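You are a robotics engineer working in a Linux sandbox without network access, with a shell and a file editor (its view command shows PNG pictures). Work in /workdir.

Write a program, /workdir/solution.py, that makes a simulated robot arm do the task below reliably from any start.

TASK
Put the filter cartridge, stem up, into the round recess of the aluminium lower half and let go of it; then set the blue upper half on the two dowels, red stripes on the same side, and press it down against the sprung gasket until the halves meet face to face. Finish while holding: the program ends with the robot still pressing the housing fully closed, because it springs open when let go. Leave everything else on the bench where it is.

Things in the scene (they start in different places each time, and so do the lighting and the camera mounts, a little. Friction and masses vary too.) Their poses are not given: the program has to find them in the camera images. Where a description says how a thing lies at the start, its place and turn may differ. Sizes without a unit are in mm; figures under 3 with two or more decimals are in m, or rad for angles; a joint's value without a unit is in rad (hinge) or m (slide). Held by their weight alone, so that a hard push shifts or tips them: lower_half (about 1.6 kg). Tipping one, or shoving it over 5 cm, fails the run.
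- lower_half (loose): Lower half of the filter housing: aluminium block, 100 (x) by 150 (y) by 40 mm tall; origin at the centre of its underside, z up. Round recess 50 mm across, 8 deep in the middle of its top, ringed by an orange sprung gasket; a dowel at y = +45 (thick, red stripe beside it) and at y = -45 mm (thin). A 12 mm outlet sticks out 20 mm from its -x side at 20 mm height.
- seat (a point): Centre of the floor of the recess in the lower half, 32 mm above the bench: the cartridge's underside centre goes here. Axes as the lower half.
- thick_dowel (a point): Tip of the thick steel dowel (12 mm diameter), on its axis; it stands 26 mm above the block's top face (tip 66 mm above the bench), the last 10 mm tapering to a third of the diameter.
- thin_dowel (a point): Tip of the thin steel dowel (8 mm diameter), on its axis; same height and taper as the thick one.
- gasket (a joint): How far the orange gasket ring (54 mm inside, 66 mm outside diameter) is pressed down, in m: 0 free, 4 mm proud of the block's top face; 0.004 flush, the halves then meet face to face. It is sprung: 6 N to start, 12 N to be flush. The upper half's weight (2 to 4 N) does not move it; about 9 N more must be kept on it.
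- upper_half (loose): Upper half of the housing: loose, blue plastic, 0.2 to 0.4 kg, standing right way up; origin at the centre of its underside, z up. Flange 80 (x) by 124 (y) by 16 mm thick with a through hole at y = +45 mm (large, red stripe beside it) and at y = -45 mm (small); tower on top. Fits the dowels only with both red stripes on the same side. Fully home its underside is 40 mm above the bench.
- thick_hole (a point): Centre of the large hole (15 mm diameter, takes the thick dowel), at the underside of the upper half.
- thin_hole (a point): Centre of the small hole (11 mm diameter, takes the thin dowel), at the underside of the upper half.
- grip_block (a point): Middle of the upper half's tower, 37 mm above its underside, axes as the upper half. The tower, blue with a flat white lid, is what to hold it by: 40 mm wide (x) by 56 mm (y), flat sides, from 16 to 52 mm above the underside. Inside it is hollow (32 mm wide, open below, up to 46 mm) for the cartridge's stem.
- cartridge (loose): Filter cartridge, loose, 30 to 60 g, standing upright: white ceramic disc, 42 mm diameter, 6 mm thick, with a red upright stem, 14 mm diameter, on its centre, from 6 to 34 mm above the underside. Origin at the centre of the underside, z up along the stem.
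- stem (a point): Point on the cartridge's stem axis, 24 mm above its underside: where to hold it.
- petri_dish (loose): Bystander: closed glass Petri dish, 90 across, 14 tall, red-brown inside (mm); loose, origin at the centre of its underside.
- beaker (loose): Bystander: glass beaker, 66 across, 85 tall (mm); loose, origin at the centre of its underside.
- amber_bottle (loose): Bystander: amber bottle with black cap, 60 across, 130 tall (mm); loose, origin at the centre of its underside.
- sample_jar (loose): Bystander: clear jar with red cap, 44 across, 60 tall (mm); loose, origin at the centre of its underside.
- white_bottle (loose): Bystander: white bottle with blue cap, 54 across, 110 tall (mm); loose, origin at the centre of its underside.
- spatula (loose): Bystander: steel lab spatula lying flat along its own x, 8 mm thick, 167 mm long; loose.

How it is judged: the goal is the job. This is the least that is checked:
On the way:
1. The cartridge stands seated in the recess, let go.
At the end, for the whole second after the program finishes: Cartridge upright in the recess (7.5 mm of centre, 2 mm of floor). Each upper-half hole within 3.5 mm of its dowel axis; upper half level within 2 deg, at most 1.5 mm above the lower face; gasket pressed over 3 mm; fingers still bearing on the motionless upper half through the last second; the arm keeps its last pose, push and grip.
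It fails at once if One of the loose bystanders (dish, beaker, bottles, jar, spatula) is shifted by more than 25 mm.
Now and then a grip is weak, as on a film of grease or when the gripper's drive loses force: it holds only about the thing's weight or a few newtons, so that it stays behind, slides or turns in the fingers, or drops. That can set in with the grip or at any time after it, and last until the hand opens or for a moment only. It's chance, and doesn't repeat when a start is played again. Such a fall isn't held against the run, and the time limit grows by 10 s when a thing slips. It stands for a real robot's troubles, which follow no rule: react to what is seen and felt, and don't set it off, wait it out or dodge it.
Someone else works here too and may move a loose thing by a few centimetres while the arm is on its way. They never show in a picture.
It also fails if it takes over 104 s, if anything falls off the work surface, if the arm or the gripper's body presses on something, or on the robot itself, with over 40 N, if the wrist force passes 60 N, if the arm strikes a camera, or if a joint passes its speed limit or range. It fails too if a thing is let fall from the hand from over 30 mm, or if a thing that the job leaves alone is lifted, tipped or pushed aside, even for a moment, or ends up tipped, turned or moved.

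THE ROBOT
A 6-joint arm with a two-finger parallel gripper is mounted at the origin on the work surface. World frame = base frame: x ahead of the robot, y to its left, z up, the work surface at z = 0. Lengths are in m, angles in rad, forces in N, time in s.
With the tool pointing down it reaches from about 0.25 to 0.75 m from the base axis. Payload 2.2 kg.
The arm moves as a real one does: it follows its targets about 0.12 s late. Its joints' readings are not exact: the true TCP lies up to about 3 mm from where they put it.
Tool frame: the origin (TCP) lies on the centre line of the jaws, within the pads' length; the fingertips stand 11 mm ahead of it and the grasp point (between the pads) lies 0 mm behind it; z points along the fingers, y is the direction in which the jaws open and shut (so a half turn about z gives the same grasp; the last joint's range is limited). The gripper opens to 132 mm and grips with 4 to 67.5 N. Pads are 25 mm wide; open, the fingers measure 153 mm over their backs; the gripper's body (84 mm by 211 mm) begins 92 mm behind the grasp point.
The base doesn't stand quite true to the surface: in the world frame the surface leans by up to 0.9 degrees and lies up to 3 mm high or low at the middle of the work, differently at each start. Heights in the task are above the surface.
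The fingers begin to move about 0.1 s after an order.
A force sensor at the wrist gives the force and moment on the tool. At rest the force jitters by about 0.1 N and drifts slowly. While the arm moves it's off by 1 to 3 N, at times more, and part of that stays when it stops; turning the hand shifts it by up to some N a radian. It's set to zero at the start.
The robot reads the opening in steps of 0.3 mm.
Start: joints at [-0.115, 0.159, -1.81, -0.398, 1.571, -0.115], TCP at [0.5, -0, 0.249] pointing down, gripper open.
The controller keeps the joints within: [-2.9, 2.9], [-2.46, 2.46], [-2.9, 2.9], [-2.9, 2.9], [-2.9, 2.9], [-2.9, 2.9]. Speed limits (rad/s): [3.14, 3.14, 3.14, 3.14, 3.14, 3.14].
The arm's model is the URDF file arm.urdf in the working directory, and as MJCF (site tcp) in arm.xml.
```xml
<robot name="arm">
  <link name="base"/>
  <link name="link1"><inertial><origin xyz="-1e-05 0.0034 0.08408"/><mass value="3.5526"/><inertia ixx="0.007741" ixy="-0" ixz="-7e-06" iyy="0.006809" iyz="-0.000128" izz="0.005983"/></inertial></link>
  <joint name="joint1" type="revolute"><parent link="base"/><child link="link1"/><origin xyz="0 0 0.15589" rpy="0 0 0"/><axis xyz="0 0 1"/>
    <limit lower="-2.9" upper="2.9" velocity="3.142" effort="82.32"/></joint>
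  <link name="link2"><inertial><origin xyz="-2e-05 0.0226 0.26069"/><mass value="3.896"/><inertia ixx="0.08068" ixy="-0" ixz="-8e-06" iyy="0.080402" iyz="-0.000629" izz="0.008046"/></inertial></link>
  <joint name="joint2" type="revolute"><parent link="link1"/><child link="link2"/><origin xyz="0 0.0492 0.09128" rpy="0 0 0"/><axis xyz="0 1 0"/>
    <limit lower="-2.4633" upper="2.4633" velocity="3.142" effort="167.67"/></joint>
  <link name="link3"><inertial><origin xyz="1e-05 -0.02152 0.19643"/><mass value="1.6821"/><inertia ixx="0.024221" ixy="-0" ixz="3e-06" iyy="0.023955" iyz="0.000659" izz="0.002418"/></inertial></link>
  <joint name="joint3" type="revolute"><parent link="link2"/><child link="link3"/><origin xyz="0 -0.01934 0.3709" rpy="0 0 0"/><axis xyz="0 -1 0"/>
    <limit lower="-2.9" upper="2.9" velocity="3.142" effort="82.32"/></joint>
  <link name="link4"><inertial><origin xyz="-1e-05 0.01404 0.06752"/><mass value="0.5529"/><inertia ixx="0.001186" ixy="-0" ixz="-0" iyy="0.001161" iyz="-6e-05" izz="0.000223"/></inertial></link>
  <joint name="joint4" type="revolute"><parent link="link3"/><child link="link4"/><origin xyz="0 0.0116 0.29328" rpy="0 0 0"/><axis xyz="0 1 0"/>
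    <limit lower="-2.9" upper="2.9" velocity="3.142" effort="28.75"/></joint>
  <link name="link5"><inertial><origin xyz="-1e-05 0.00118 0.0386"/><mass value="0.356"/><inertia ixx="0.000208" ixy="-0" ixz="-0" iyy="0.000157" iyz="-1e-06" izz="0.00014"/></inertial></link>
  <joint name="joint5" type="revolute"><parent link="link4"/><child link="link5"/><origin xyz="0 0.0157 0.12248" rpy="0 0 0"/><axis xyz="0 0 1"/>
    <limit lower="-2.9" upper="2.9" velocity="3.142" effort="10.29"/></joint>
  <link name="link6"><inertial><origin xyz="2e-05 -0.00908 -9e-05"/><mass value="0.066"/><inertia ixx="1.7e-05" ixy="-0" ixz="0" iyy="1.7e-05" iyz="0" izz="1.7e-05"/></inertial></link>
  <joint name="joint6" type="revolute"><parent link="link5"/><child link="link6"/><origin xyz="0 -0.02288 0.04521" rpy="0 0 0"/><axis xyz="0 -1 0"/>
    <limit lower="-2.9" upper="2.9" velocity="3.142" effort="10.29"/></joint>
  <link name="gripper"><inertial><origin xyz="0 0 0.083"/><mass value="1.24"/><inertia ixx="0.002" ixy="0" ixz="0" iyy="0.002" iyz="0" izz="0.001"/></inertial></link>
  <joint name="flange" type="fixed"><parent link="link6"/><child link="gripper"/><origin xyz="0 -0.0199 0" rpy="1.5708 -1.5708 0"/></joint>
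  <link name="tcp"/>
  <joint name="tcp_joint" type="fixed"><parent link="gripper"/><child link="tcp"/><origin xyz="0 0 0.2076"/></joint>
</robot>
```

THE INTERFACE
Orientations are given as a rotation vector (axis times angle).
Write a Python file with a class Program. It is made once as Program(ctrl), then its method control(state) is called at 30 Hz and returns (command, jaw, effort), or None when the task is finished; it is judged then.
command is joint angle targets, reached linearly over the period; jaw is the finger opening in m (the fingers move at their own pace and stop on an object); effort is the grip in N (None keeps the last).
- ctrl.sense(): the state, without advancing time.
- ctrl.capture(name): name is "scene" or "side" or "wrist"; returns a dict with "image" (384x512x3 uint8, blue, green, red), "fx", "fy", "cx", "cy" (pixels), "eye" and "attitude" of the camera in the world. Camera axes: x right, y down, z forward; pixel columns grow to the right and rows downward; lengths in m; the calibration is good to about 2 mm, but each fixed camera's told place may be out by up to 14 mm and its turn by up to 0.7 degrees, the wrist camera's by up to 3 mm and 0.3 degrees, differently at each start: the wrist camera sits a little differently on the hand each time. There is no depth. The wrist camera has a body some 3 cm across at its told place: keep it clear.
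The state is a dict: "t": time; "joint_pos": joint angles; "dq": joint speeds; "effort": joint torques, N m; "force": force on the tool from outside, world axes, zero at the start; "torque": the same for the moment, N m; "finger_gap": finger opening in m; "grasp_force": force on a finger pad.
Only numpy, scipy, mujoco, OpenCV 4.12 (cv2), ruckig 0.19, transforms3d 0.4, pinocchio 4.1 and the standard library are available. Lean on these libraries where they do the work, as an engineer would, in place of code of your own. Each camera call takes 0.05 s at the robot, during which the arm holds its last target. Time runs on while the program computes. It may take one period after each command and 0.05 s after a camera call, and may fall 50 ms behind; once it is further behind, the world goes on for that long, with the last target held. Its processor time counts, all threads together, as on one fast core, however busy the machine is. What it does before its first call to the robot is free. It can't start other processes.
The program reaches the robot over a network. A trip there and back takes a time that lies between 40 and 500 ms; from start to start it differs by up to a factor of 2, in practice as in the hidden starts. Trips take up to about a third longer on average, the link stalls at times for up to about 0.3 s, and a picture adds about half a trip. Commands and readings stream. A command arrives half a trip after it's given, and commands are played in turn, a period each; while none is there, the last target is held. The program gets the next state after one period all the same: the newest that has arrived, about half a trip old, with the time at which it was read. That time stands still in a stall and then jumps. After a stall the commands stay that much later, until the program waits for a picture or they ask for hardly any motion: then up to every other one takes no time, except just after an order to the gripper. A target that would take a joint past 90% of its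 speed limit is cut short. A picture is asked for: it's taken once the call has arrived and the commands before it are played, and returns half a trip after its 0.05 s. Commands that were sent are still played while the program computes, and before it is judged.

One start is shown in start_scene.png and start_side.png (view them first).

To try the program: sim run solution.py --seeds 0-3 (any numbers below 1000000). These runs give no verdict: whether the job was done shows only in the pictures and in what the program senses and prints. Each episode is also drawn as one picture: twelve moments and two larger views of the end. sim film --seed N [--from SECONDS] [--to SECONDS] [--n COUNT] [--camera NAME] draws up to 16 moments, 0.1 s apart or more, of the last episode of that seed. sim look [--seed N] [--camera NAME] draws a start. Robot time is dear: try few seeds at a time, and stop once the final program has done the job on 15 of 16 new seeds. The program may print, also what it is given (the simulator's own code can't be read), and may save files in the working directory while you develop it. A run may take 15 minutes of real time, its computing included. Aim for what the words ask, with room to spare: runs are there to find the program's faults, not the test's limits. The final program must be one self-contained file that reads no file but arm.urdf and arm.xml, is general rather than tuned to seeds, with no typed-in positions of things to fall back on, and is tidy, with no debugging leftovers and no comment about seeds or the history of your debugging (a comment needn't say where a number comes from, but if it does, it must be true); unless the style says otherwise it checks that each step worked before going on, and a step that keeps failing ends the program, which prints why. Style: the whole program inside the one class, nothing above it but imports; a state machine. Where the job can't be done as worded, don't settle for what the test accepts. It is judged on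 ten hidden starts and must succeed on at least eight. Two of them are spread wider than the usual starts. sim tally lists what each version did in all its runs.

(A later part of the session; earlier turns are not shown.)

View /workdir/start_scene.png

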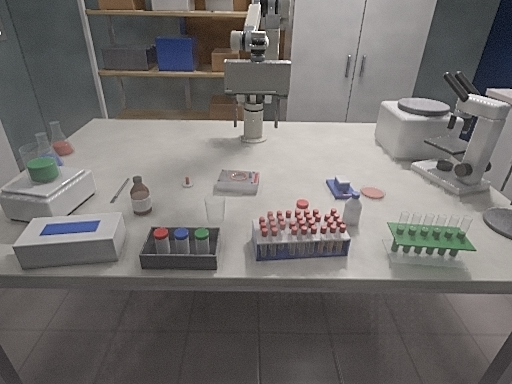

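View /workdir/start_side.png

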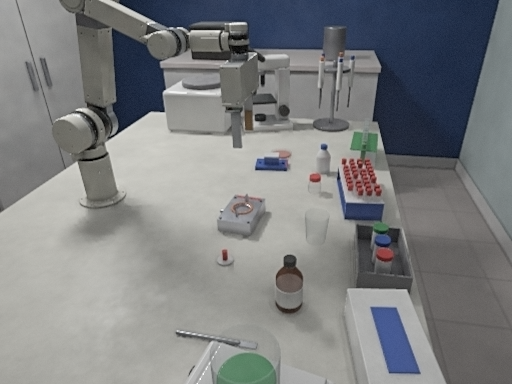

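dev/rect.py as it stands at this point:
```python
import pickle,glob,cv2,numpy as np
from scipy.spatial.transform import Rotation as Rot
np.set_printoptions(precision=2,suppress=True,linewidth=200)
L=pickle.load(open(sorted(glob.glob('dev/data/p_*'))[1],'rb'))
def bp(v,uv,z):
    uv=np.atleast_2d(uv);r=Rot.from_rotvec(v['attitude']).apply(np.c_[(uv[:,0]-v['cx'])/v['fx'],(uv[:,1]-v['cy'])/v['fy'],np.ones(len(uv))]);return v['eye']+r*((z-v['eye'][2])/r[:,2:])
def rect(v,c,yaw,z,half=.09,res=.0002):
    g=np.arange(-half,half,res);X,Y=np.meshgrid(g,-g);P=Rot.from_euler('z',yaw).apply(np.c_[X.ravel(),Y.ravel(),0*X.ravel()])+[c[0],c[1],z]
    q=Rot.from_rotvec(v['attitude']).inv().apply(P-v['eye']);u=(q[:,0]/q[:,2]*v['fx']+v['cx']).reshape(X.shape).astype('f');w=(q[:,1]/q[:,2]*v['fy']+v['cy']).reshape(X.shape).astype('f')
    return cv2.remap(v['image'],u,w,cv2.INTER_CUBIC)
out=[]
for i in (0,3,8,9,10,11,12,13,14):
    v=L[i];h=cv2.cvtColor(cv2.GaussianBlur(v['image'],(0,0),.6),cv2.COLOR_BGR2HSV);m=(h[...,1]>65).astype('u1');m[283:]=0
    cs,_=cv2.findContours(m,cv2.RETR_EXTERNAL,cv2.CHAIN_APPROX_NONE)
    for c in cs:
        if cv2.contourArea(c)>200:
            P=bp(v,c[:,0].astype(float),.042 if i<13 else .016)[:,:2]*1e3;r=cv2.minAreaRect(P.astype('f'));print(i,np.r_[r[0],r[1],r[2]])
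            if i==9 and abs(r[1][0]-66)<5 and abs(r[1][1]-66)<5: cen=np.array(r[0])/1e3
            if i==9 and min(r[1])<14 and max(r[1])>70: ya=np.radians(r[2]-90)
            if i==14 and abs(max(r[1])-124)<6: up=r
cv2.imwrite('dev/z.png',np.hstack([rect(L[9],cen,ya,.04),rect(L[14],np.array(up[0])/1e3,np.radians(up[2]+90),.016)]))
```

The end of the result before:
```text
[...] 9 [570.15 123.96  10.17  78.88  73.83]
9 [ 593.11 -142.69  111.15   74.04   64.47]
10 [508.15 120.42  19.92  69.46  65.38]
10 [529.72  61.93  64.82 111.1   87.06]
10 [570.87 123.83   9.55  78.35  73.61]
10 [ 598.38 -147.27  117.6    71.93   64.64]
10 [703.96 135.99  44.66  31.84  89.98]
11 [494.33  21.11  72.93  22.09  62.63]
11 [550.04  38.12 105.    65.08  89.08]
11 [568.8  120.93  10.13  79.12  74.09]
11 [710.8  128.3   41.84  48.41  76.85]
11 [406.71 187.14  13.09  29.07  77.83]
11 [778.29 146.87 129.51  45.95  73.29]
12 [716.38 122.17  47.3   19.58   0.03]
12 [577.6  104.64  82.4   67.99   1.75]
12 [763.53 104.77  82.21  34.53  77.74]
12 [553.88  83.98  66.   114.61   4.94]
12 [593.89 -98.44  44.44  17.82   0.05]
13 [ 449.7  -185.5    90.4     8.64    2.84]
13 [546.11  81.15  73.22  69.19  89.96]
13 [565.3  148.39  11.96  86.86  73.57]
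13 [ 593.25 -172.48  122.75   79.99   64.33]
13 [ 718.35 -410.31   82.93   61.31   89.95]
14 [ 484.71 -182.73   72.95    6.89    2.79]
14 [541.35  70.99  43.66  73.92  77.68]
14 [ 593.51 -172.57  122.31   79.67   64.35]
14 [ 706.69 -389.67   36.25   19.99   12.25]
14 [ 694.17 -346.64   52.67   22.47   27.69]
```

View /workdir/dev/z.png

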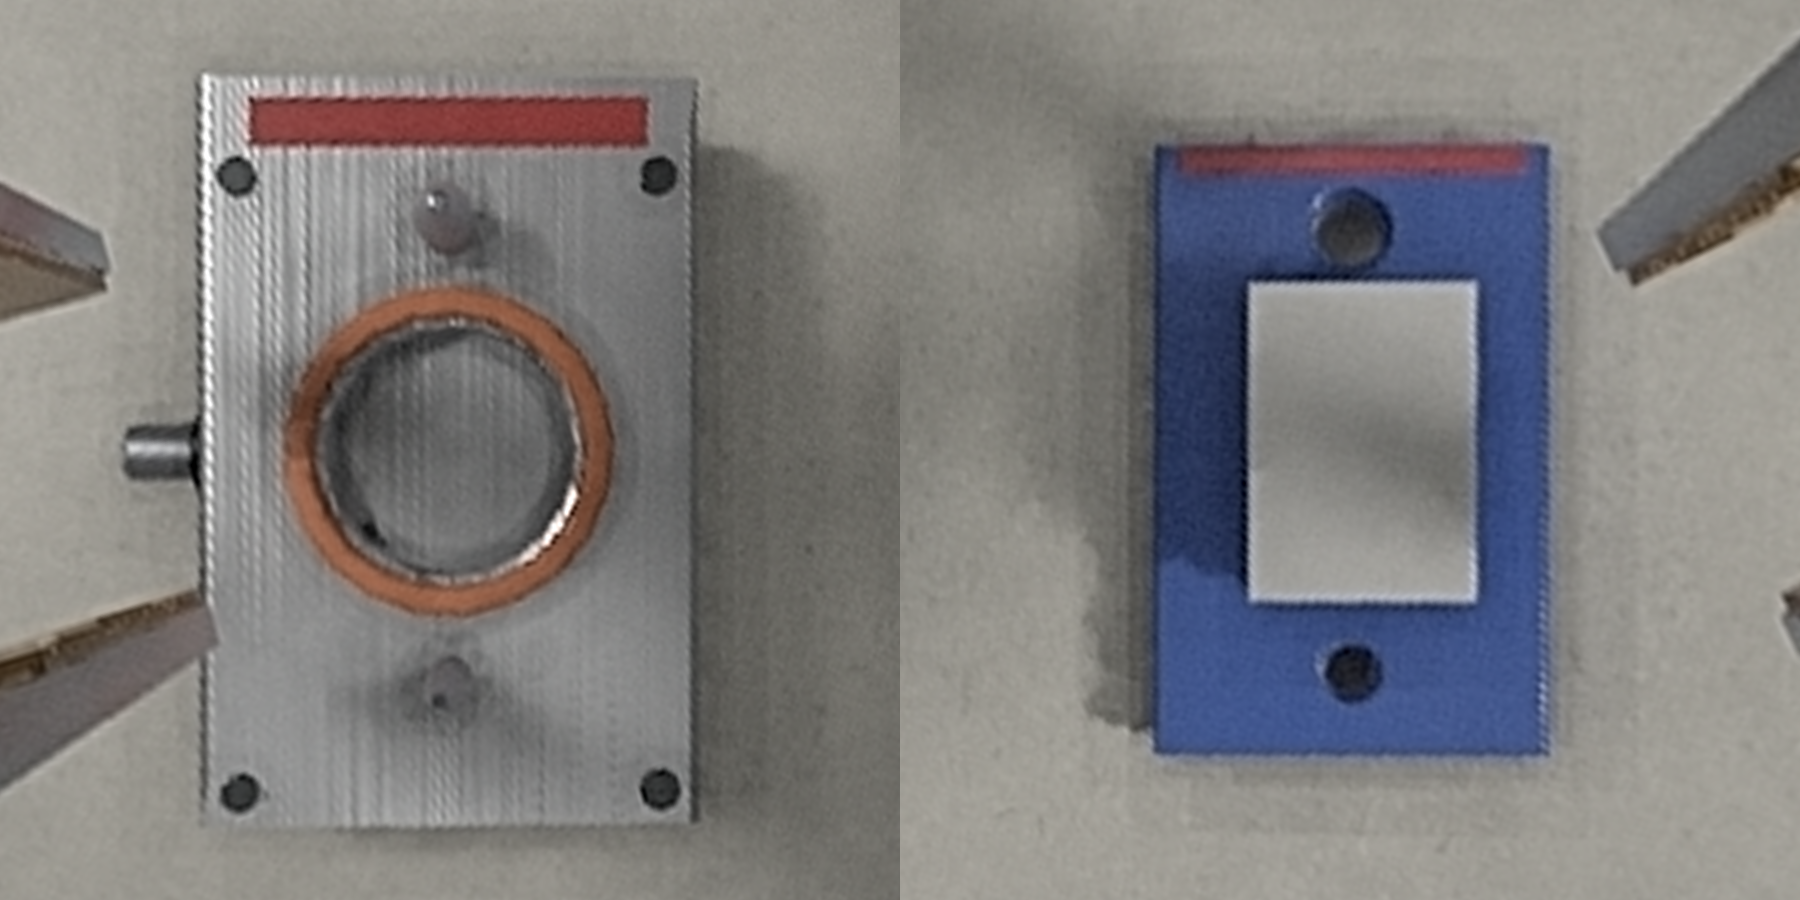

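```bash
cd /workdir; cat > solution.py <<'E'
from collections import Counter, deque
from types import SimpleNamespace

import cv2
import mujoco
import numpy as np
import ruckig
from scipy import ndimage, optimize
from scipy.spatial.transform import Rotation


class Program:
    """Seats the filter cartridge, fits the upper half and holds the housing closed.

    A state machine: each state is a generator that yields once per control period and
    returns the next state. Poses are [x, y, z, yaw, lean about x, lean about y] in the
    world; the hand's pose has z up and x towards the wrist camera. Parts are located by
    fitting their outlines to wrist pictures. A held part and its destination are measured
    in the same picture, so that errors of the camera mount and of the joints cancel.
    """

    PERIOD = 1 / 30
    MAX_TRIES = 6
    REACH = (0.22, 0.78)
    WRIST_RANGE = 2.75
    SURVEY_POSES = ((0.45, 0.0, 0.37), (0.50, 0.2, 0.33), (0.50, -0.2, 0.33), (0.33, 0.0, 0.37))
    TRAVEL_Z = 0.125
    BODY_ROW = 266            # the gripper's body fills the wrist picture below this row
    FINGERTIP = 0.011

    SEAT_Z, FACE_Z, GASKET_Z, DOWEL_Z = 0.032, 0.040, 0.044, 0.066
    FLANGE_Z, TOWER_Z, STEM_Z = 0.016, 0.052, 0.034
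    WIDTH = {"cartridge": 0.014, "upper": 0.040}
    OPENING = {"cartridge": 0.040, "upper": 0.066}
    GRIP = {"cartridge": 30.0, "upper": 60.0}
    SLIDING_GRIP = 4.0
    PRESS_FORCE = 21.0

    RED, BLUE, DARK = range(3)
    GOOD_FIT = 0.7
    # How far a fit may be expected to depart from its first guess, per pose coordinate.
    LEVEL = (0.02, 0.02, 0.005, 0.3, 0.004, 0.004)
    KNOWN_HEIGHT = (0.02, 0.02, 0.0003, 0.1, 0.001, 0.001)
    KNOWN_PLACE = (0.0003, 0.0003, 0.01, 0.1, 0.001, 0.001)
    ASKEW = (0.03, 0.03, 0.03, 0.5, 0.3, 0.3)

    def __init__(self, ctrl):
        cv2.setNumThreads(1)
        self.model = mujoco.MjModel.from_xml_path("arm.xml")
        self.data = mujoco.MjData(self.model)
        self.outlines = self._build_outlines()
        self.ctrl = ctrl
        self.now = ctrl.sense()
        self.joints = np.array(self.now["joint_pos"])
        self.hand = self._measured_hand()
        self.jaw, self.effort = self.OPENING["cartridge"], self.GRIP["cartridge"]
        self.forces = deque(maxlen=4)
        self.tare = np.zeros(3)
        self.mount = None         # wrist camera's place and turn in the hand
        self.bottle = None        # amber bottle, the one bystander that reaches the gripper's body
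        self.parts = {}           # latest pose of each part
        self.held = None          # pose of the held part in the hand
        self.trouble = "none"
        self.machine = self._run()

    def control(self, state):
        self.now = state
        self.forces.append(state["force"])
        try:
            next(self.machine)
        except StopIteration:
            return None
        return self.joints, self.jaw, self.effort

    def _run(self):
        state, tries = self.survey, Counter()
        try:
            while state is not None:
                tries[state] += 1
                if tries[state] > self.MAX_TRIES:
                    raise RuntimeError(f"too many tries, last trouble: {self.trouble}")
                self._say(state.__name__)
                state = yield from state()
        except RuntimeError as reason:
            self._say(f"giving up in {state.__name__}: {reason}")

    def _say(self, text):
        print(f"[{self.now['t']:5.1f} s] {text}")

    def _retry(self, trouble, state):
        self.trouble = trouble
        self._say(trouble)
        return state

    # ------------------------------------------------------------------ states

#STATES
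    # ------------------------------------------------------------------ motion

    def _move(self, goal, speed=0.35, limit=None):
        """Move in a straight line. Stops and returns False if the force passes the limit."""
        request = ruckig.InputParameter(6)
        request.current_position, request.target_position = list(self.hand), list(goal)
        request.max_velocity = [speed] * 3 + [1.7, 0.8, 0.8]
        request.max_acceleration = [0.9] * 3 + [4.0, 2.0, 2.0]
        request.max_jerk = [6.0] * 3 + [25.0, 12.0, 12.0]
        request.synchronization = ruckig.Synchronization.Phase
        path = ruckig.Trajectory(6)
        ruckig.Ruckig(6).calculate(request, path)
        for t in np.arange(0, path.duration, self.PERIOD) + self.PERIOD:
            if limit and np.linalg.norm(self._force()) > limit:
                self._command(self._at_height(self.hand, self._measured_hand()[2]))
                return False
            self._command(path.at_time(min(t, path.duration))[0])
            yield
        return True

    def _travel(self, goal):
        """Rise clear of everything on the bench, cross over, and come down at the goal."""
        if self.hand[2] < self.TRAVEL_Z - 0.015:
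            yield from self._move(self._at_height(self.hand, self.TRAVEL_Z))
        yield from self._move(self._at_height(goal, max(goal[2], self.TRAVEL_Z)))
        yield from self._move(goal)

    def _wait(self, seconds):
        for _ in range(round(seconds / self.PERIOD)):
            yield

    def _command(self, hand):
        """Make a hand pose the target, by Newton steps from the present joint targets."""
        hand = np.array(hand)
        joints, jacobian, wanted = self.joints.copy(), np.zeros((6, 6)), self._turn(hand)
        for _ in range(12):
            place, turn = self._forward(joints)
            error = np.r_[hand[:3] - place, (wanted * turn.inv()).as_rotvec()]
            if np.abs(error).max() < 1e-6 and np.all(np.abs(joints) < self.model.jnt_range[:, 1]):
                self.hand, self.joints = hand, joints
                return
            mujoco.mj_jacSite(self.model, self.data, jacobian[:3], jacobian[3:], 0)
            joints += np.linalg.solve(jacobian, error)
        raise RuntimeError(f"the hand cannot reach {hand.round(3)}")

    def _forward(self, joints):
        self.data.qpos[:] = joints
        mujoco.mj_kinematics(self.model, self.data)
        mujoco.mj_comPos(self.model, self.data)
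        tcp = self.data.site("tcp")
        return tcp.xpos.copy(), Rotation.from_matrix(tcp.xmat.reshape(3, 3) * [1, -1, -1])

    def _measured_hand(self):
        return self._pose(*self._forward(self.now["joint_pos"]))

    def _force(self):
        return np.mean(self.forces, axis=0) - self.tare

    def _wrist_angle(self, hand):
        """The last joint's angle, within a half turn of zero, for an upright hand pose."""
        shoulder_offset = self.model.body_pos[1:6, 1].sum()
        base = np.arctan2(hand[1], hand[0]) - np.arcsin(shoulder_offset / np.hypot(*hand[:2]))
        return self._wrap(base - hand[3]), base

    def _unwound(self, hand):
        """The same hand pose, its yaw counted so that the last joint stays in range."""
        wrist, base = self._wrist_angle(hand)
        return np.r_[hand[:3], base - wrist, hand[4:]]

    # ---------------------------------------------------------------- geometry

    @staticmethod
    def _wrap(angle):
        return (angle + np.pi) % (2 * np.pi) - np.pi

    @staticmethod
    def _at_height(pose, z):
        return np.r_[pose[:2], z, pose[3:]]

    @staticmethod
    def _turn(pose):
        return Rotation.from_rotvec([pose[4], pose[5], 0]) * Rotation.from_rotvec([0, 0, pose[3]])

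    @staticmethod
    def _pose(place, turn):
        lean = Rotation.align_vectors([turn.apply([0, 0, 1])], [[0, 0, 1]])[0]
        return np.r_[place, (lean.inv() * turn).as_rotvec()[2], lean.as_rotvec()[:2]]

    def _to_world(self, pose, points):
        return self._turn(pose).apply(points) + pose[:3]

    def _to_local(self, pose, points):
        return self._turn(pose).apply(points - pose[:3], inverse=True)

    def _compose(self, frame, pose):
        return self._pose(self._to_world(frame, pose[:3]), self._turn(frame) * self._turn(pose))

    def _relative(self, frame, pose):
        return self._pose(self._to_local(frame, pose[:3]), self._turn(frame).inv() * self._turn(pose))

    def _distance_to_box(self, pose, half_size, points):
        """Least distance, seen from above, between points and a rectangle around a pose."""
        local = np.atleast_2d(self._to_local(pose, points))[:, :2]
        return np.linalg.norm(np.maximum(np.abs(local) - half_size, 0), axis=1).min()

    @staticmethod
    def _corners(xs, ys, zs):
        return np.array([(x, y, z) for x in xs for y in ys for z in zs])

    # ------------------------------------------------------------------ vision

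    def _build_outlines(self):
        """Colour edges of each part, as rows [x, y, bottom z, top z, normal x, normal y, colour].

        Normals point out of the colour. Sizes are given in mm here; those of the stripes
        and the screw heads were measured in wrist pictures.
        """
        def rows(points, normals, heights, colour):
            count = len(points)
            return np.c_[points / 1000, np.tile(heights, (count, 1)) / 1000, normals, np.full(count, colour)]

        def circle(centre, radius, heights, colour, count, sign=1):
            angles = np.linspace(0, 2 * np.pi, count, endpoint=False)
            normals = np.c_[np.cos(angles), np.sin(angles)]
            return rows(centre + radius * normals, sign * normals, heights, colour)

        def rectangle(centre, half, heights, colour, sign=1):
            sides = []
            for normal in np.array([(1, 0), (-1, 0), (0, 1), (0, -1)]):
                along = np.abs(normal[::-1])
                length = along @ half - 1.5
                steps = np.linspace(-length, length, int(length / 1.5) + 2)
                points = centre + normal * half + np.outer(steps, along)
                sides.append(rows(points, np.tile(sign * normal, (len(steps), 1)), heights, colour))
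            return np.vstack(sides)

        screws = [circle((x, y), 3.8, (40, 40.5), self.DARK, 16) for x in (-42, 42) for y in (55, -68)]
        return {
            "lower": np.vstack([circle((0, 0), 33, (40, 44), self.RED, 60),
                                circle((0, 0), 27, (40, 44), self.RED, 50, sign=-1),
                                rectangle((0, 66), (40, 5), (40, 40.3), self.RED), *screws]),
            "upper": np.vstack([rectangle((0, 0), (40, 62), (0, 16), self.BLUE)[self._open_sides()],
                                rectangle((0, 0), (20, 28), (52, 52), self.BLUE, sign=-1),
                                rectangle((0, 59), (35, 3), (16, 16.3), self.RED)]),
            "cartridge": circle((0, 0), 7, (6, 34), self.RED, 40),
        }

    def _look(self):
        """Let the arm settle and take a wrist picture, with the hand masked out of it."""
        yield from self._wait(0.27)
        view = self._view(self.ctrl.capture("wrist"))
        self.now = self.ctrl.sense()
        self.forces.clear()
        self.forces.append(self.now["force"])
        self._mask_hand(view)
        return view

    def _view(self, shot):
        """A picture with its camera, in colours relative to the bench's."""
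        image = shot["image"].astype(np.float32)
        image /= np.median(image[120:self.BODY_ROW:4, ::4], axis=(0, 1))
        blue, green, red = cv2.split(cv2.GaussianBlur(image, (0, 0), 0.7))
        return SimpleNamespace(
            eye=np.array(shot["eye"]), turn=Rotation.from_rotvec(shot["attitude"]),
            focal=np.array([shot["fx"], shot["fy"]]), centre=np.array([shot["cx"], shot["cy"]]),
            colours=np.stack([red - green, blue - green, -0.5 * green]), brightness=green,
            redness=(red - green) / (red + 0.1), blueness=(blue - np.maximum(red, green)) / (blue + 0.1),
            clear=np.ones(green.shape, np.uint8))

    def _mask_hand(self, view):
        if self.mount is None:
            hand = self._measured_hand()
            self.mount = self._to_local(hand, view.eye), self._turn(hand).inv() * view.turn
        turn = view.turn * self.mount[1].inv()
        view.hand = self._pose(view.eye - turn.apply(self.mount[0]), turn)
        view.clear[self.BODY_ROW:] = 0
        pad = self.now["finger_gap"] / 2
        finger = np.vstack([self._corners((-0.0125, 0.0125), (pad, pad + 0.007), (-self.FINGERTIP,)),
                            self._corners((-0.0125, 0.0125), (pad, pad + 0.012), (0.08,))])
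        for side in (1, -1):
            self._hide(view, view.clear, self._to_world(view.hand, finger * [1, side, 1]), 5)

    def _hide(self, view, mask, corners, margin):
        """Clear a convex solid, and a margin of pixels around it, from a mask."""
        hull = cv2.convexHull(self._project(view, corners).round().astype(np.int32))
        cv2.fillConvexPoly(mask, hull, 0)
        cv2.polylines(mask, [hull], True, 0, 2 * margin)

    @staticmethod
    def _project(view, points):
        local = view.turn.apply(points - view.eye, inverse=True)
        return local[..., :2] / local[..., 2:] * view.focal + view.centre

    @staticmethod
    def _on_plane(view, pixels, z):
        pixels = np.atleast_2d(pixels)
        rays = view.turn.apply(np.c_[(pixels - view.centre) / view.focal, np.ones(len(pixels))])
        return view.eye + rays * (z - view.eye[2]) / rays[:, 2:]

    @staticmethod
    def _sample(image, pixels, layer=None):
        where = [pixels[..., 1], pixels[..., 0]]
        if layer is not None:
            where.insert(0, np.broadcast_to(layer, where[0].shape))
        return ndimage.map_coordinates(image, where, order=1, output=float)

    def _visible_edges(self, view, name, pose):
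        """Edge points in the part's frame, their pixels, normals in the picture and colours."""
        edges = self.outlines[name]
        eye = self._to_local(pose, view.eye)
        wall_seen = np.sum((eye[:2] - edges[:, :2]) * edges[:, 4:6], axis=1) > 0
        points = np.c_[edges[:, :2], np.where(wall_seen, edges[:, 2], edges[:, 3])]
        tangents = np.c_[-edges[:, 5], edges[:, 4], np.zeros(len(edges))]
        pixels = self._project(view, self._to_world(pose, points))
        along = self._project(view, self._to_world(pose, points + 1e-4 * tangents)) - pixels
        normals = along[:, ::-1] * [-1, 1] / np.linalg.norm(along, axis=1, keepdims=True)
        clear = view.clear.copy()
        if name == "upper":
            tower = self._corners((-0.02, 0.02), (-0.028, 0.028), (self.FLANGE_Z, self.TOWER_Z))
            self._hide(view, clear, self._to_world(pose, tower), 1)
        on_top = points[:, 2] >= self.TOWER_Z - 1e-6
        seen = np.where(on_top, self._sample(view.clear, pixels), self._sample(clear, pixels)) > 0.99
        return points[seen], pixels[seen], normals[seen], edges[seen, 6]

    def _edge_offsets(self, view, pixels, normals, colours, reach):
        """Distance along each normal to the strongest edge, and whether there is one."""
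        steps = np.arange(-reach - 1, reach + 1.01, 0.25)
        profiles = self._sample(view.colours, pixels + steps[:, None, None] * normals, colours)
        drops = ndimage.gaussian_filter1d(profiles[:-8] - profiles[8:], 2, axis=0, mode="nearest")
        offsets = steps[4:-4][drops.argmax(axis=0)]
        return offsets, (drops.max(axis=0) > 0.035) & (np.abs(offsets) < reach)

    def _best_shift(self, view, pixels, normals, colours, search):
        """The shift in the picture that lays the outline on the most edges."""
        steps = np.arange(-search, search + 0.1, 1.5)
        shifts = np.stack(np.meshgrid(steps, steps), axis=-1).reshape(-1, 1, 2)
        inside, outside = (self._sample(view.colours, pixels + shifts + side * normals, colours)
                           for side in (-1.5, 1.5))
        return shifts[np.tanh((inside - outside) / 0.15).sum(axis=1).argmax(), 0]

    def _fit(self, view, name, guess, spread, search=9, reaches=(5, 3, 2)):
        """Refine a part's pose. Returns it with the share of its visible outline that was found."""
        pose = np.array(guess, float)
        for stage, reach in enumerate(reaches):
            points, pixels, normals, colours = self._visible_edges(view, name, pose)
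            if stage == 0:
                pixels = pixels + self._best_shift(view, pixels, normals, colours, search)
            offsets, found = self._edge_offsets(view, pixels, normals, colours, reach)
            if found.sum() < 8:
                return pose, 0.0
            targets = pixels + offsets[:, None] * normals

            def residuals(change):
                trial = self._project(view, self._to_world(guess + change * spread, points))
                misses = np.sum((trial - targets) * normals, axis=1)[found]
                softened = misses / (1 + (4 * misses / reach) ** 2) ** 0.25
                return np.r_[softened, change]

            pose = guess + optimize.least_squares(residuals, (pose - guess) / spread, ftol=1e-3).x * spread
        _, pixels, normals, colours = self._visible_edges(view, name, pose)
        offsets, found = self._edge_offsets(view, pixels, normals, colours, 3)
        return pose, np.sum(found & (np.abs(offsets) < 1.3)) / max(len(found), 12)

    def _in_reach(self, points):
        radius = np.hypot(points[..., 0], points[..., 1])
        return (radius > self.REACH[0]) & (radius < self.REACH[1])

    def _patches(self, view, mask, z):
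        """Patches of a mask that are in reach, as (centre, width, length, yaw) at a height."""
        contours, _ = cv2.findContours(mask * view.clear, cv2.RETR_EXTERNAL, cv2.CHAIN_APPROX_NONE)
        for contour in contours:
            if len(contour) >= 10:
                rim = self._on_plane(view, contour[:, 0], z)[:, :2]
                centre, size, degrees = cv2.minAreaRect((1000 * rim).astype(np.float32))
                centre, yaw = np.array(centre) / 1000, np.radians(degrees + 90 * (size[0] > size[1]))
                if self._in_reach(centre):
                    yield centre, min(size) / 1000, max(size) / 1000, yaw

    def _detect(self, view, name):
        """Search a whole picture for a part and note its pose. Returns whether it was found."""
        search = {"lower": self._lower_fits, "upper": self._upper_fits, "cartridge": self._cartridge_fits}
        pose, score = max(search[name](view), key=lambda fit: fit[1], default=(None, 0.0))
        if score >= self.GOOD_FIT:
            self.parts[name] = pose
        return score >= self.GOOD_FIT

    def _lower_fits(self, view):
        """Find the gasket ring in a top view of the bench, then the stripe around it."""
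        cell = 0.002
        grid = np.stack(np.meshgrid(np.arange(0.1, 0.85, cell), np.arange(-0.6, 0.6, cell), [self.GASKET_Z]), -1)
        red = np.clip(view.redness, 0, 0.25) * view.clear
        top = self._sample(red, self._project(view, grid.reshape(-1, 3))).reshape(grid.shape[:2])
        radius = cell * np.hypot(*np.mgrid[-21:22, -21:22])
        ring, beside = np.abs(radius - 0.030) < 0.003, np.abs(np.abs(radius - 0.030) - 0.009) < 0.003
        match = cv2.filter2D(top, -1, ring / ring.sum() - beside / beside.sum())
        centre = grid.reshape(-1, 3)[(match * self._in_reach(grid[:, :, 0])).argmax()]
        stripe = self._corners(np.linspace(-0.038, 0.038, 15), (0.063, 0.066, 0.069), (self.FACE_Z,))
        z = self.parts["lower"][2] if "lower" in self.parts else 0.0
        guesses = [np.r_[centre[:2], z, yaw, 0, 0] for yaw in np.radians(np.arange(-180, 180, 3))]
        guess = max(guesses, key=lambda g: self._sample(red, self._project(view, self._to_world(g, stripe))).sum())
        yield self._fit(view, "lower", guess, self.LEVEL, search=3)

    def _upper_fits(self, view):
        """Fit the upper half to blue patches: standing on the bench or, failing that, askew."""
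        for centre, width, length, yaw in self._patches(view, view.blueness > 0.15, self.FLANGE_Z):
            if not (0.05 < width < 0.14 and 0.09 < length < 0.19):
                continue
            fits = [self._fit(view, "upper", np.r_[centre, 0, yaw + flip, 0, 0], self.LEVEL, reaches=(7, 4, 2))
                    for flip in (0, np.pi)]
            yield from fits
            if max(score for _, score in fits) < 0.8:
                for z in (0.02, 0.05):
                    place = self._on_plane(view, self._project(view, np.r_[centre, self.FLANGE_Z]), z + self.FLANGE_Z)
                    for flip in (0, np.pi):
                        guess = np.r_[place[0, :2], z, yaw + flip, 0, 0]
                        yield self._fit(view, "upper", guess, self.ASKEW, reaches=(20, 14, 9, 5, 3, 2))

    def _cartridge_fits(self, view):
        """Fit the stem to small red patches that have a colourless disc around them."""
        disc = np.c_[0.016 * self.outlines["cartridge"][:, 4:6], np.full(40, 0.006)]
        for centre, width, length, _ in self._patches(view, view.redness > 0.24, 0.02):
            if not (0.007 < width < 0.024 and length < 0.055):
                continue
            pixel = self._project(view, np.r_[centre, 0.02])
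            z = self._ground_height(self._on_plane(view, pixel, self.FACE_Z + 0.02)[0])
            guess = np.r_[self._on_plane(view, pixel, z + 0.02)[0, :2], z, 0, 0, 0]
            pose, score = self._fit(view, "cartridge", guess, self.KNOWN_HEIGHT, search=3, reaches=(3, 2))
            around = self._project(view, self._to_world(pose, disc))
            if np.median(self._sample(np.maximum(view.redness, view.blueness), around)) < 0.1:
                yield pose, score

    def _ground_height(self, point):
        """Height of what a cartridge would stand on at a place: bench, lower half or recess."""
        lower = self.parts["lower"]
        if np.linalg.norm(point[:2] - lower[:2]) < 0.006:
            return lower[2] + self.SEAT_Z
        return lower[2] + (self.FACE_Z if self._distance_to_box(lower, (0.05, 0.075), point) == 0 else 0)

    def _find_bottle(self, views):
        """The place where both fixed cameras see an amber shoulder under a black cap."""
        grid = self._corners(np.arange(0.2, 0.9, 0.006), np.arange(-0.6, 0.6, 0.006), (0.0,))
        likeness = np.ones(len(grid))
        for view in views:
            amber = (view.redness > 0.1) & (view.brightness < 0.6)
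            for mask, z in ((amber, 0.085), (view.brightness < 0.4, 0.12)):
                blurred = cv2.GaussianBlur(mask.astype(np.float32), (0, 0), 4)
                likeness *= self._sample(blurred, self._project(view, grid + [0, 0, z]))
        return grid[likeness.argmax()] + [0, 0, 0.13]
E
python - <<'E'
s=open('/workdir/solution.py').read()
s=s.replace('''        return {
            "lower": np.v''','''        flange = rectangle((0, 0), (40, 62), (0, 16), self.BLUE)
        unstriped_sides = flange[flange[:, 5] < 1]
        return {
            "lower": np.v''').replace("rectangle((0, 0), (40, 62), (0, 16), self.BLUE)[self._open_sides()],","unstriped_sides,")
open('/workdir/solution.py','w').write(s)
E
cat > dev/off.py <<'E'
import sys,pickle,glob,time,cv2,numpy as np
sys.path.insert(0,'.');from solution import Program
np.set_printoptions(precision=2,suppress=True,linewidth=200)
U=np.array([1e3]*3+[57.3]*3)
class C:
    def __init__(s,st): s.st=st
    def sense(s): return s.st
def mk(L):
    w=[v for v in L if 'state' in v and v['fx']<300][0];P=Program(C(w['state']));view(P,w);return P
def view(P,s):
    v=P._view(s);P.now=s['state'];P._mask_hand(v);return v
def draw(P,v,im,n,pose):
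    _,px,nn,c=P._visible_edges(v,n,pose);o,f=P._edge_offsets(v,px,nn,c,3);k=im.shape[1]/512
    for p,g in zip(px,f&(abs(o)<1.3)): cv2.circle(im,tuple(((p+.5)*k).astype(int)),1,(0,255,0) if g else (0,255,255),-1)
def base(v,s,k=2):
    im=s['image'].copy();im[v.clear==0]//=2;return cv2.resize(im,None,fx=k,fy=k,interpolation=cv2.INTER_CUBIC)
def mont(ims,c):
    while len(ims)%c: ims.append(ims[0]*0)
    cv2.imwrite('dev/z.png',np.vstack([np.hstack(ims[i:i+c]) for i in range(0,len(ims),c)]))
if __name__=='__main__':
  ims=[]
  for f in sorted(glob.glob('dev/data/p_*')):
    L=pickle.load(open(f,'rb'));P=mk(L);t=time.time();print('bottle',P._find_bottle([P._view(L[1]),P._view(L[2])]),time.time()-t)
    for i,s in enumerate(L):
        if 'state' not in s: continue
        v=view(P,s);im=base(v,s)
        for n in ('lower','upper','cartridge'):
            t=time.time();F=sorted(getattr(P,f'_{n}_fits')(v),key=lambda f:-f[1]);t=time.time()-t
            if P._detect(v,n): draw(P,v,im,n,P.parts[n])
            if F and F[0][1]>.3: print(i,s['tag'],n,F[0][0]*U,np.array([f[1] for f in F]),round(t,2))
        if len(L)>5 and i in(3,6,10,16): ims.append(im[:600])
  mont(ims,2)
E
python dev/off.py
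```

View /workdir/dev/z.png

```text
bottle [ 0.9  -0.25  0.13] 0.026000261306762695
0 start lower [ 453.33 -104.25    0.4    12.68   -0.03   -0.01] [0.89] 0.04
0 start upper [456.34 386.44   3.25 239.09  12.67  -5.41] [0.76 0.75 0.69 0.62 0.6  0.59] 0.1
0 start cartridge [ 445.2  -354.72    0.38   -0.01   -0.      0.  ] [0.9  0.61] 0.01
3 survey lower [ 453.59 -104.38    1.58   12.81    0.01   -0.  ] [1.] 0.03
3 survey upper [447.29 407.29 -35.31 238.67   8.38   1.85] [0.67 0.64 0.56 0.46 0.45 0.28] 0.12
3 survey cartridge [ 445.5  -353.85    1.56   -0.     -0.      0.  ] [1.] 0.01
bottle [0.9  0.22 0.13] 0.02259683609008789
0 start lower [550.84  61.85  -1.13 -15.98   0.03   0.01] [1.] 0.04
0 start upper [ 593.06 -176.11  -10.18  154.34   -0.01    0.03] [0.84 0.7 ] 0.03
3 survey lower [550.3   62.1   -0.78 -15.88  -0.01   0.01] [1.] 0.03
3 survey upper [ 593.69 -175.    -11.03  154.34   -0.09   -0.07] [0.95 0.71] 0.03
3 survey cartridge [393.82 196.69  -0.79   0.     0.     0.  ] [1.] 0.01
4 cart lower [552.71  61.05  -0.72 -15.78   0.     0.  ] [1.] 0.03
4 cart cartridge [396.79 194.    -0.74  -0.02   0.     0.  ] [0.82 0.79] 0.02
5 cart cartridge [396.63 194.05  -0.75  -0.04   0.     0.  ] [0.8] 0.01
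6 cart lower [551.23  65.95   6.31  -3.9   -0.02  -0.  ] [0.43] 0.03
6 cart cartridge [396.07 194.12  -0.76   0.1    0.     0.  ] [0.7  0.57] 0.01
7 cart cartridge [395.71 189.58  -0.75   0.04  -0.    -0.  ] [0.8] 0.01
8 lower lower [551.45  61.41  -1.49 -15.95   0.02   0.01] [1.] 0.04
8 lower upper [ 593.93 -181.7   -13.42  154.59   -0.11   -0.37] [0.86 0.63] 0.03
8 lower cartridge [707.69 141.08  -1.49  -0.     0.     0.  ] [0.55] 0.01
9 lower lower [551.65  61.32  -0.9  -15.97   0.02   0.02] [1.] 0.03
9 lower upper [ 595.49 -181.5   -12.54  154.14   -3.59   -0.91] [0.98 0.97 0.78 0.59 0.59 0.53] 0.11
10 lower lower [551.72  61.16  -0.78 -15.99   0.03  -0.01] [1.] 0.03
10 lower upper [ 593.44 -176.4    -6.14  154.64   -0.14   -0.04] [0.87 0.63] 0.03
11 lower lower [550.57  57.14  -1.5  -15.86   0.04   0.  ] [1.] 0.03
11 lower cartridge [391.61 191.13  -1.55  -0.     0.     0.  ] [1.] 0.01
12 lower lower [555.66  60.11  -0.55 -15.94   0.01   0.01] [1.] 0.03
13 upper lower [550.56  62.67  -0.35 -16.05   0.14   0.13] [0.99] 0.03
13 upper upper [ 592.69 -172.14   -4.23  154.25   -0.03    0.08] [0.9  0.65] 0.03
14 upper lower [ 549.82   65.72   -4.51 -128.54    0.01   -0.  ] [0.46] 0.03
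14 upper upper [ 593.04 -172.33   -3.85  154.26    0.14    0.3 ] [1.   0.72] 0.03
14 upper cartridge [531.87  43.14  39.65   0.     0.     0.  ] [0.38] 0.01
15 upper upper [ 592.01 -172.18   -4.67  154.23    0.08    0.23] [0.9  0.66] 0.03
16 upper upper [ 591.36 -177.96   -5.3   154.53    0.09    0.09] [0.85 0.61] 0.03
```

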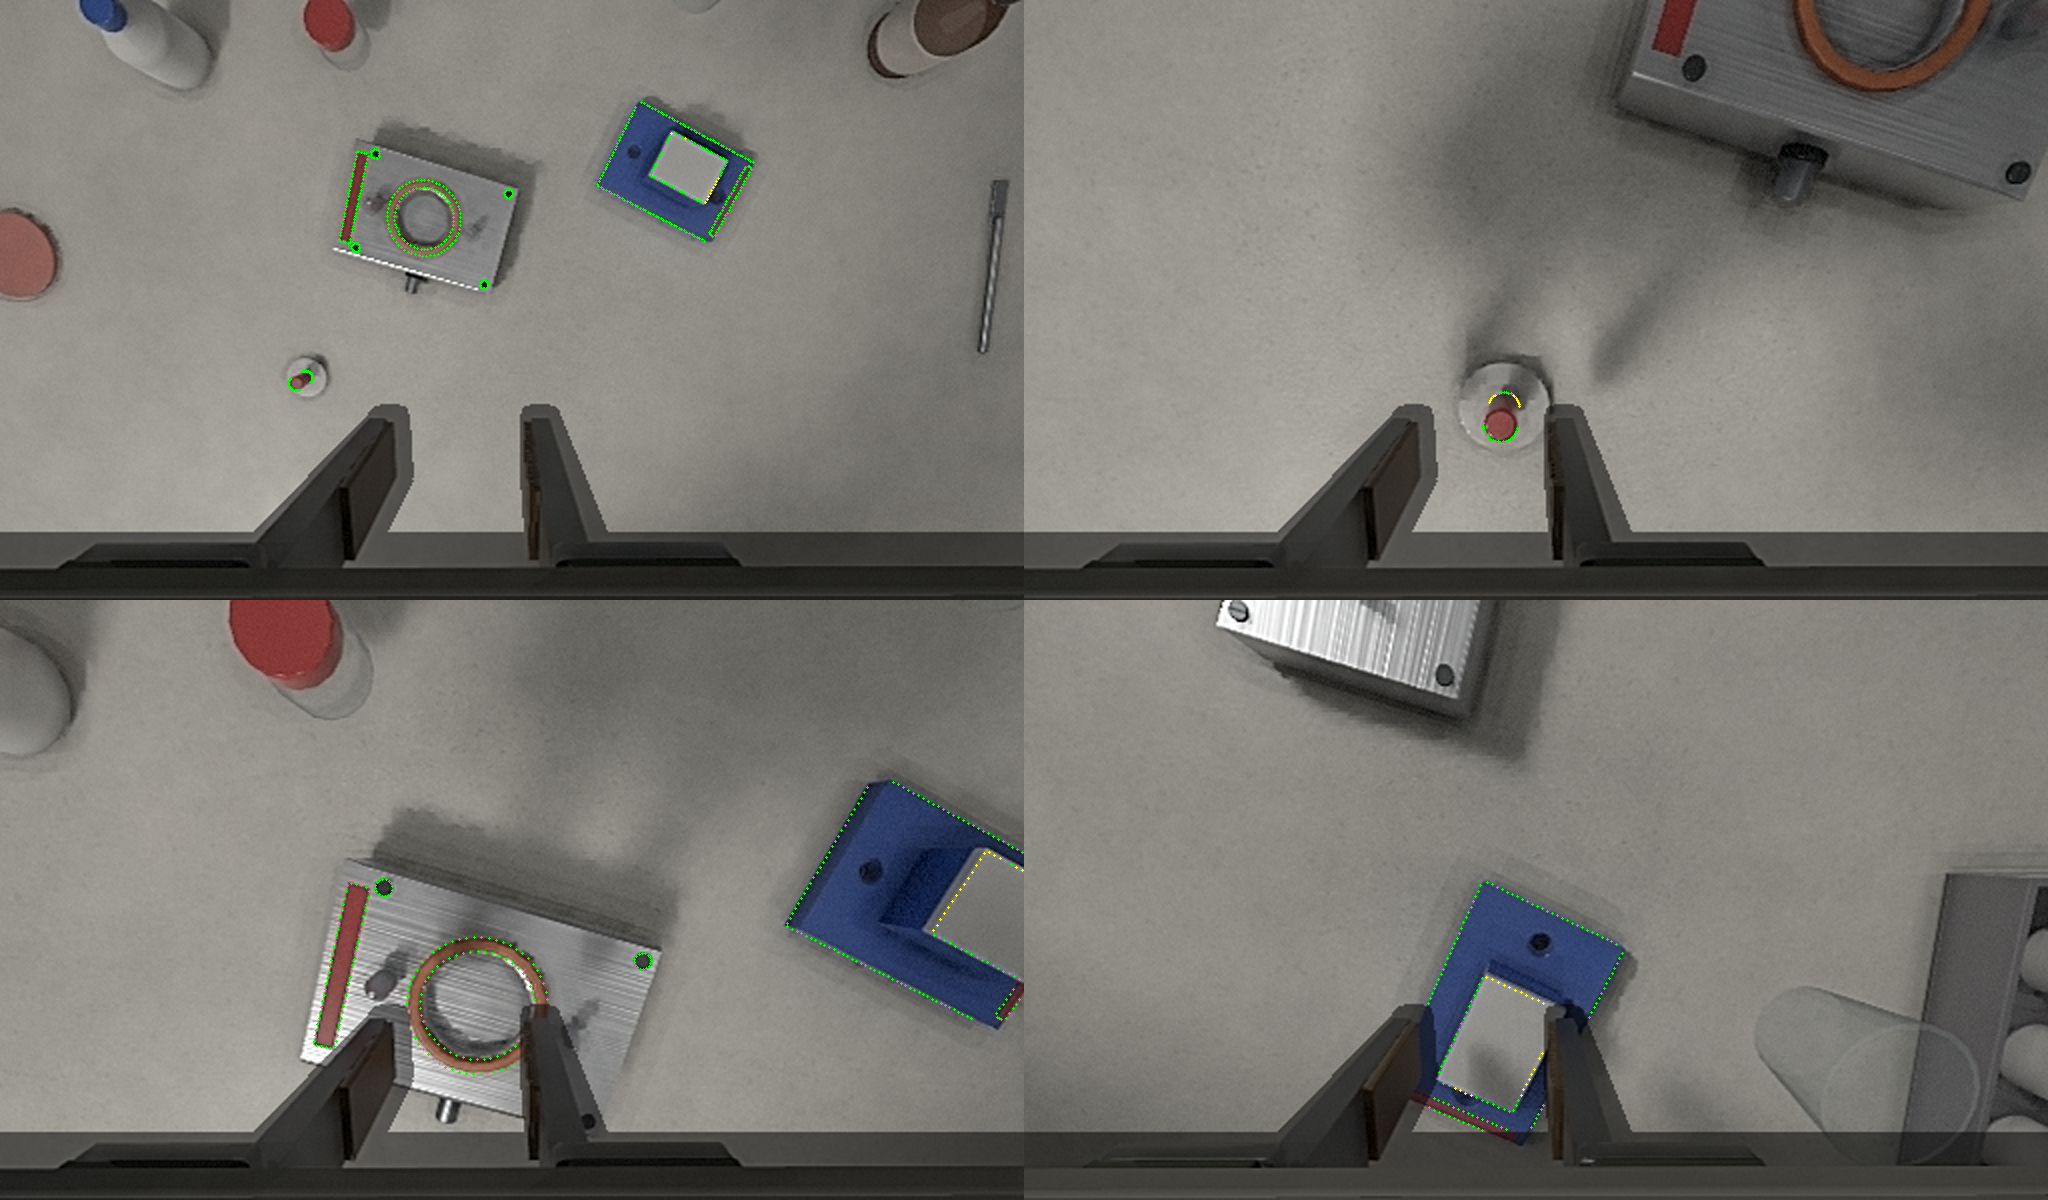

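```bash
cd /workdir; cat > dev/t.py <<'E'
from off import *
L=pickle.load(open(sorted(glob.glob('dev/data/p_*'))[1],'rb'))
z=lambda im,x,y,w=128:cv2.resize(im[y:y+w,x:x+w],(640,640),interpolation=cv2.INTER_NEAREST)
mont([z(L[8]['image'],378,45),z(L[15]['image'],180,135),z(L[6]['image'],208,170,64),z(L[1]['image'],90,140),z(L[2]['image'],230,200),z(L[5]['image'],220,115,64)],3)
print(L[8]['image'][100,380:440].T)
print(L[6]['image'][188:226,240].T)
E
python dev/t.py
```

View /workdir/dev/z.png

```text
[[110 116 110 107 110  89  52  60  76  81  95 108 108 112 113 116 111 109 115 112 113 117 113 113 117 119 116 110 113 111 107  98 103  97  97  91  96  96  83  82  74  74  61  67  72  65  73  72  74
   73  79  73  86  71  67  54  82 110 110 103]
 [115 120 113 108 108  83  41  44  55  55  64  72  67  68  68  71  66  63  70  66  67  71  67  67  71  73  70  64  68  67  63  55  60  54  54  48  54  55  43  43  36  38  26  32  36  29  37  36  37
   35  40  34  48  34  32  23  58  93 100  99]
 [117 122 115 109 108  82  38  40  49  47  53  59  53  52  51  54  48  46  52  49  50  53  49  49  53  55  53  47  50  49  45  37  42  37  37  32  37  39  28  27  21  24  12  19  23  16  23  21  22
   20  24  18  31  19  18  12  49  87  97  97]]
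[[128 133 133 136  88  71  55  66  59  42  38  51  54  58  59  55  39  33  54  78  70  72  75  66  69  67  70  66  67  71  72  39  75 136 139 144 142 134]
 [132 137 137 140  91  74  57  68  62  44  40  53  56  60  61  57  41  35  56  80  72  74  77  69  71  70  72  69  70  73  75  41  79 139 143 149 147 140]
 [134 139 139 142  94  77  61  74  71  58  58  73  78  84  88  90  81  84 113 142 137 140 143 134 136 134 137 132 133 135 132  90 115 162 155 155 151 143]]
```

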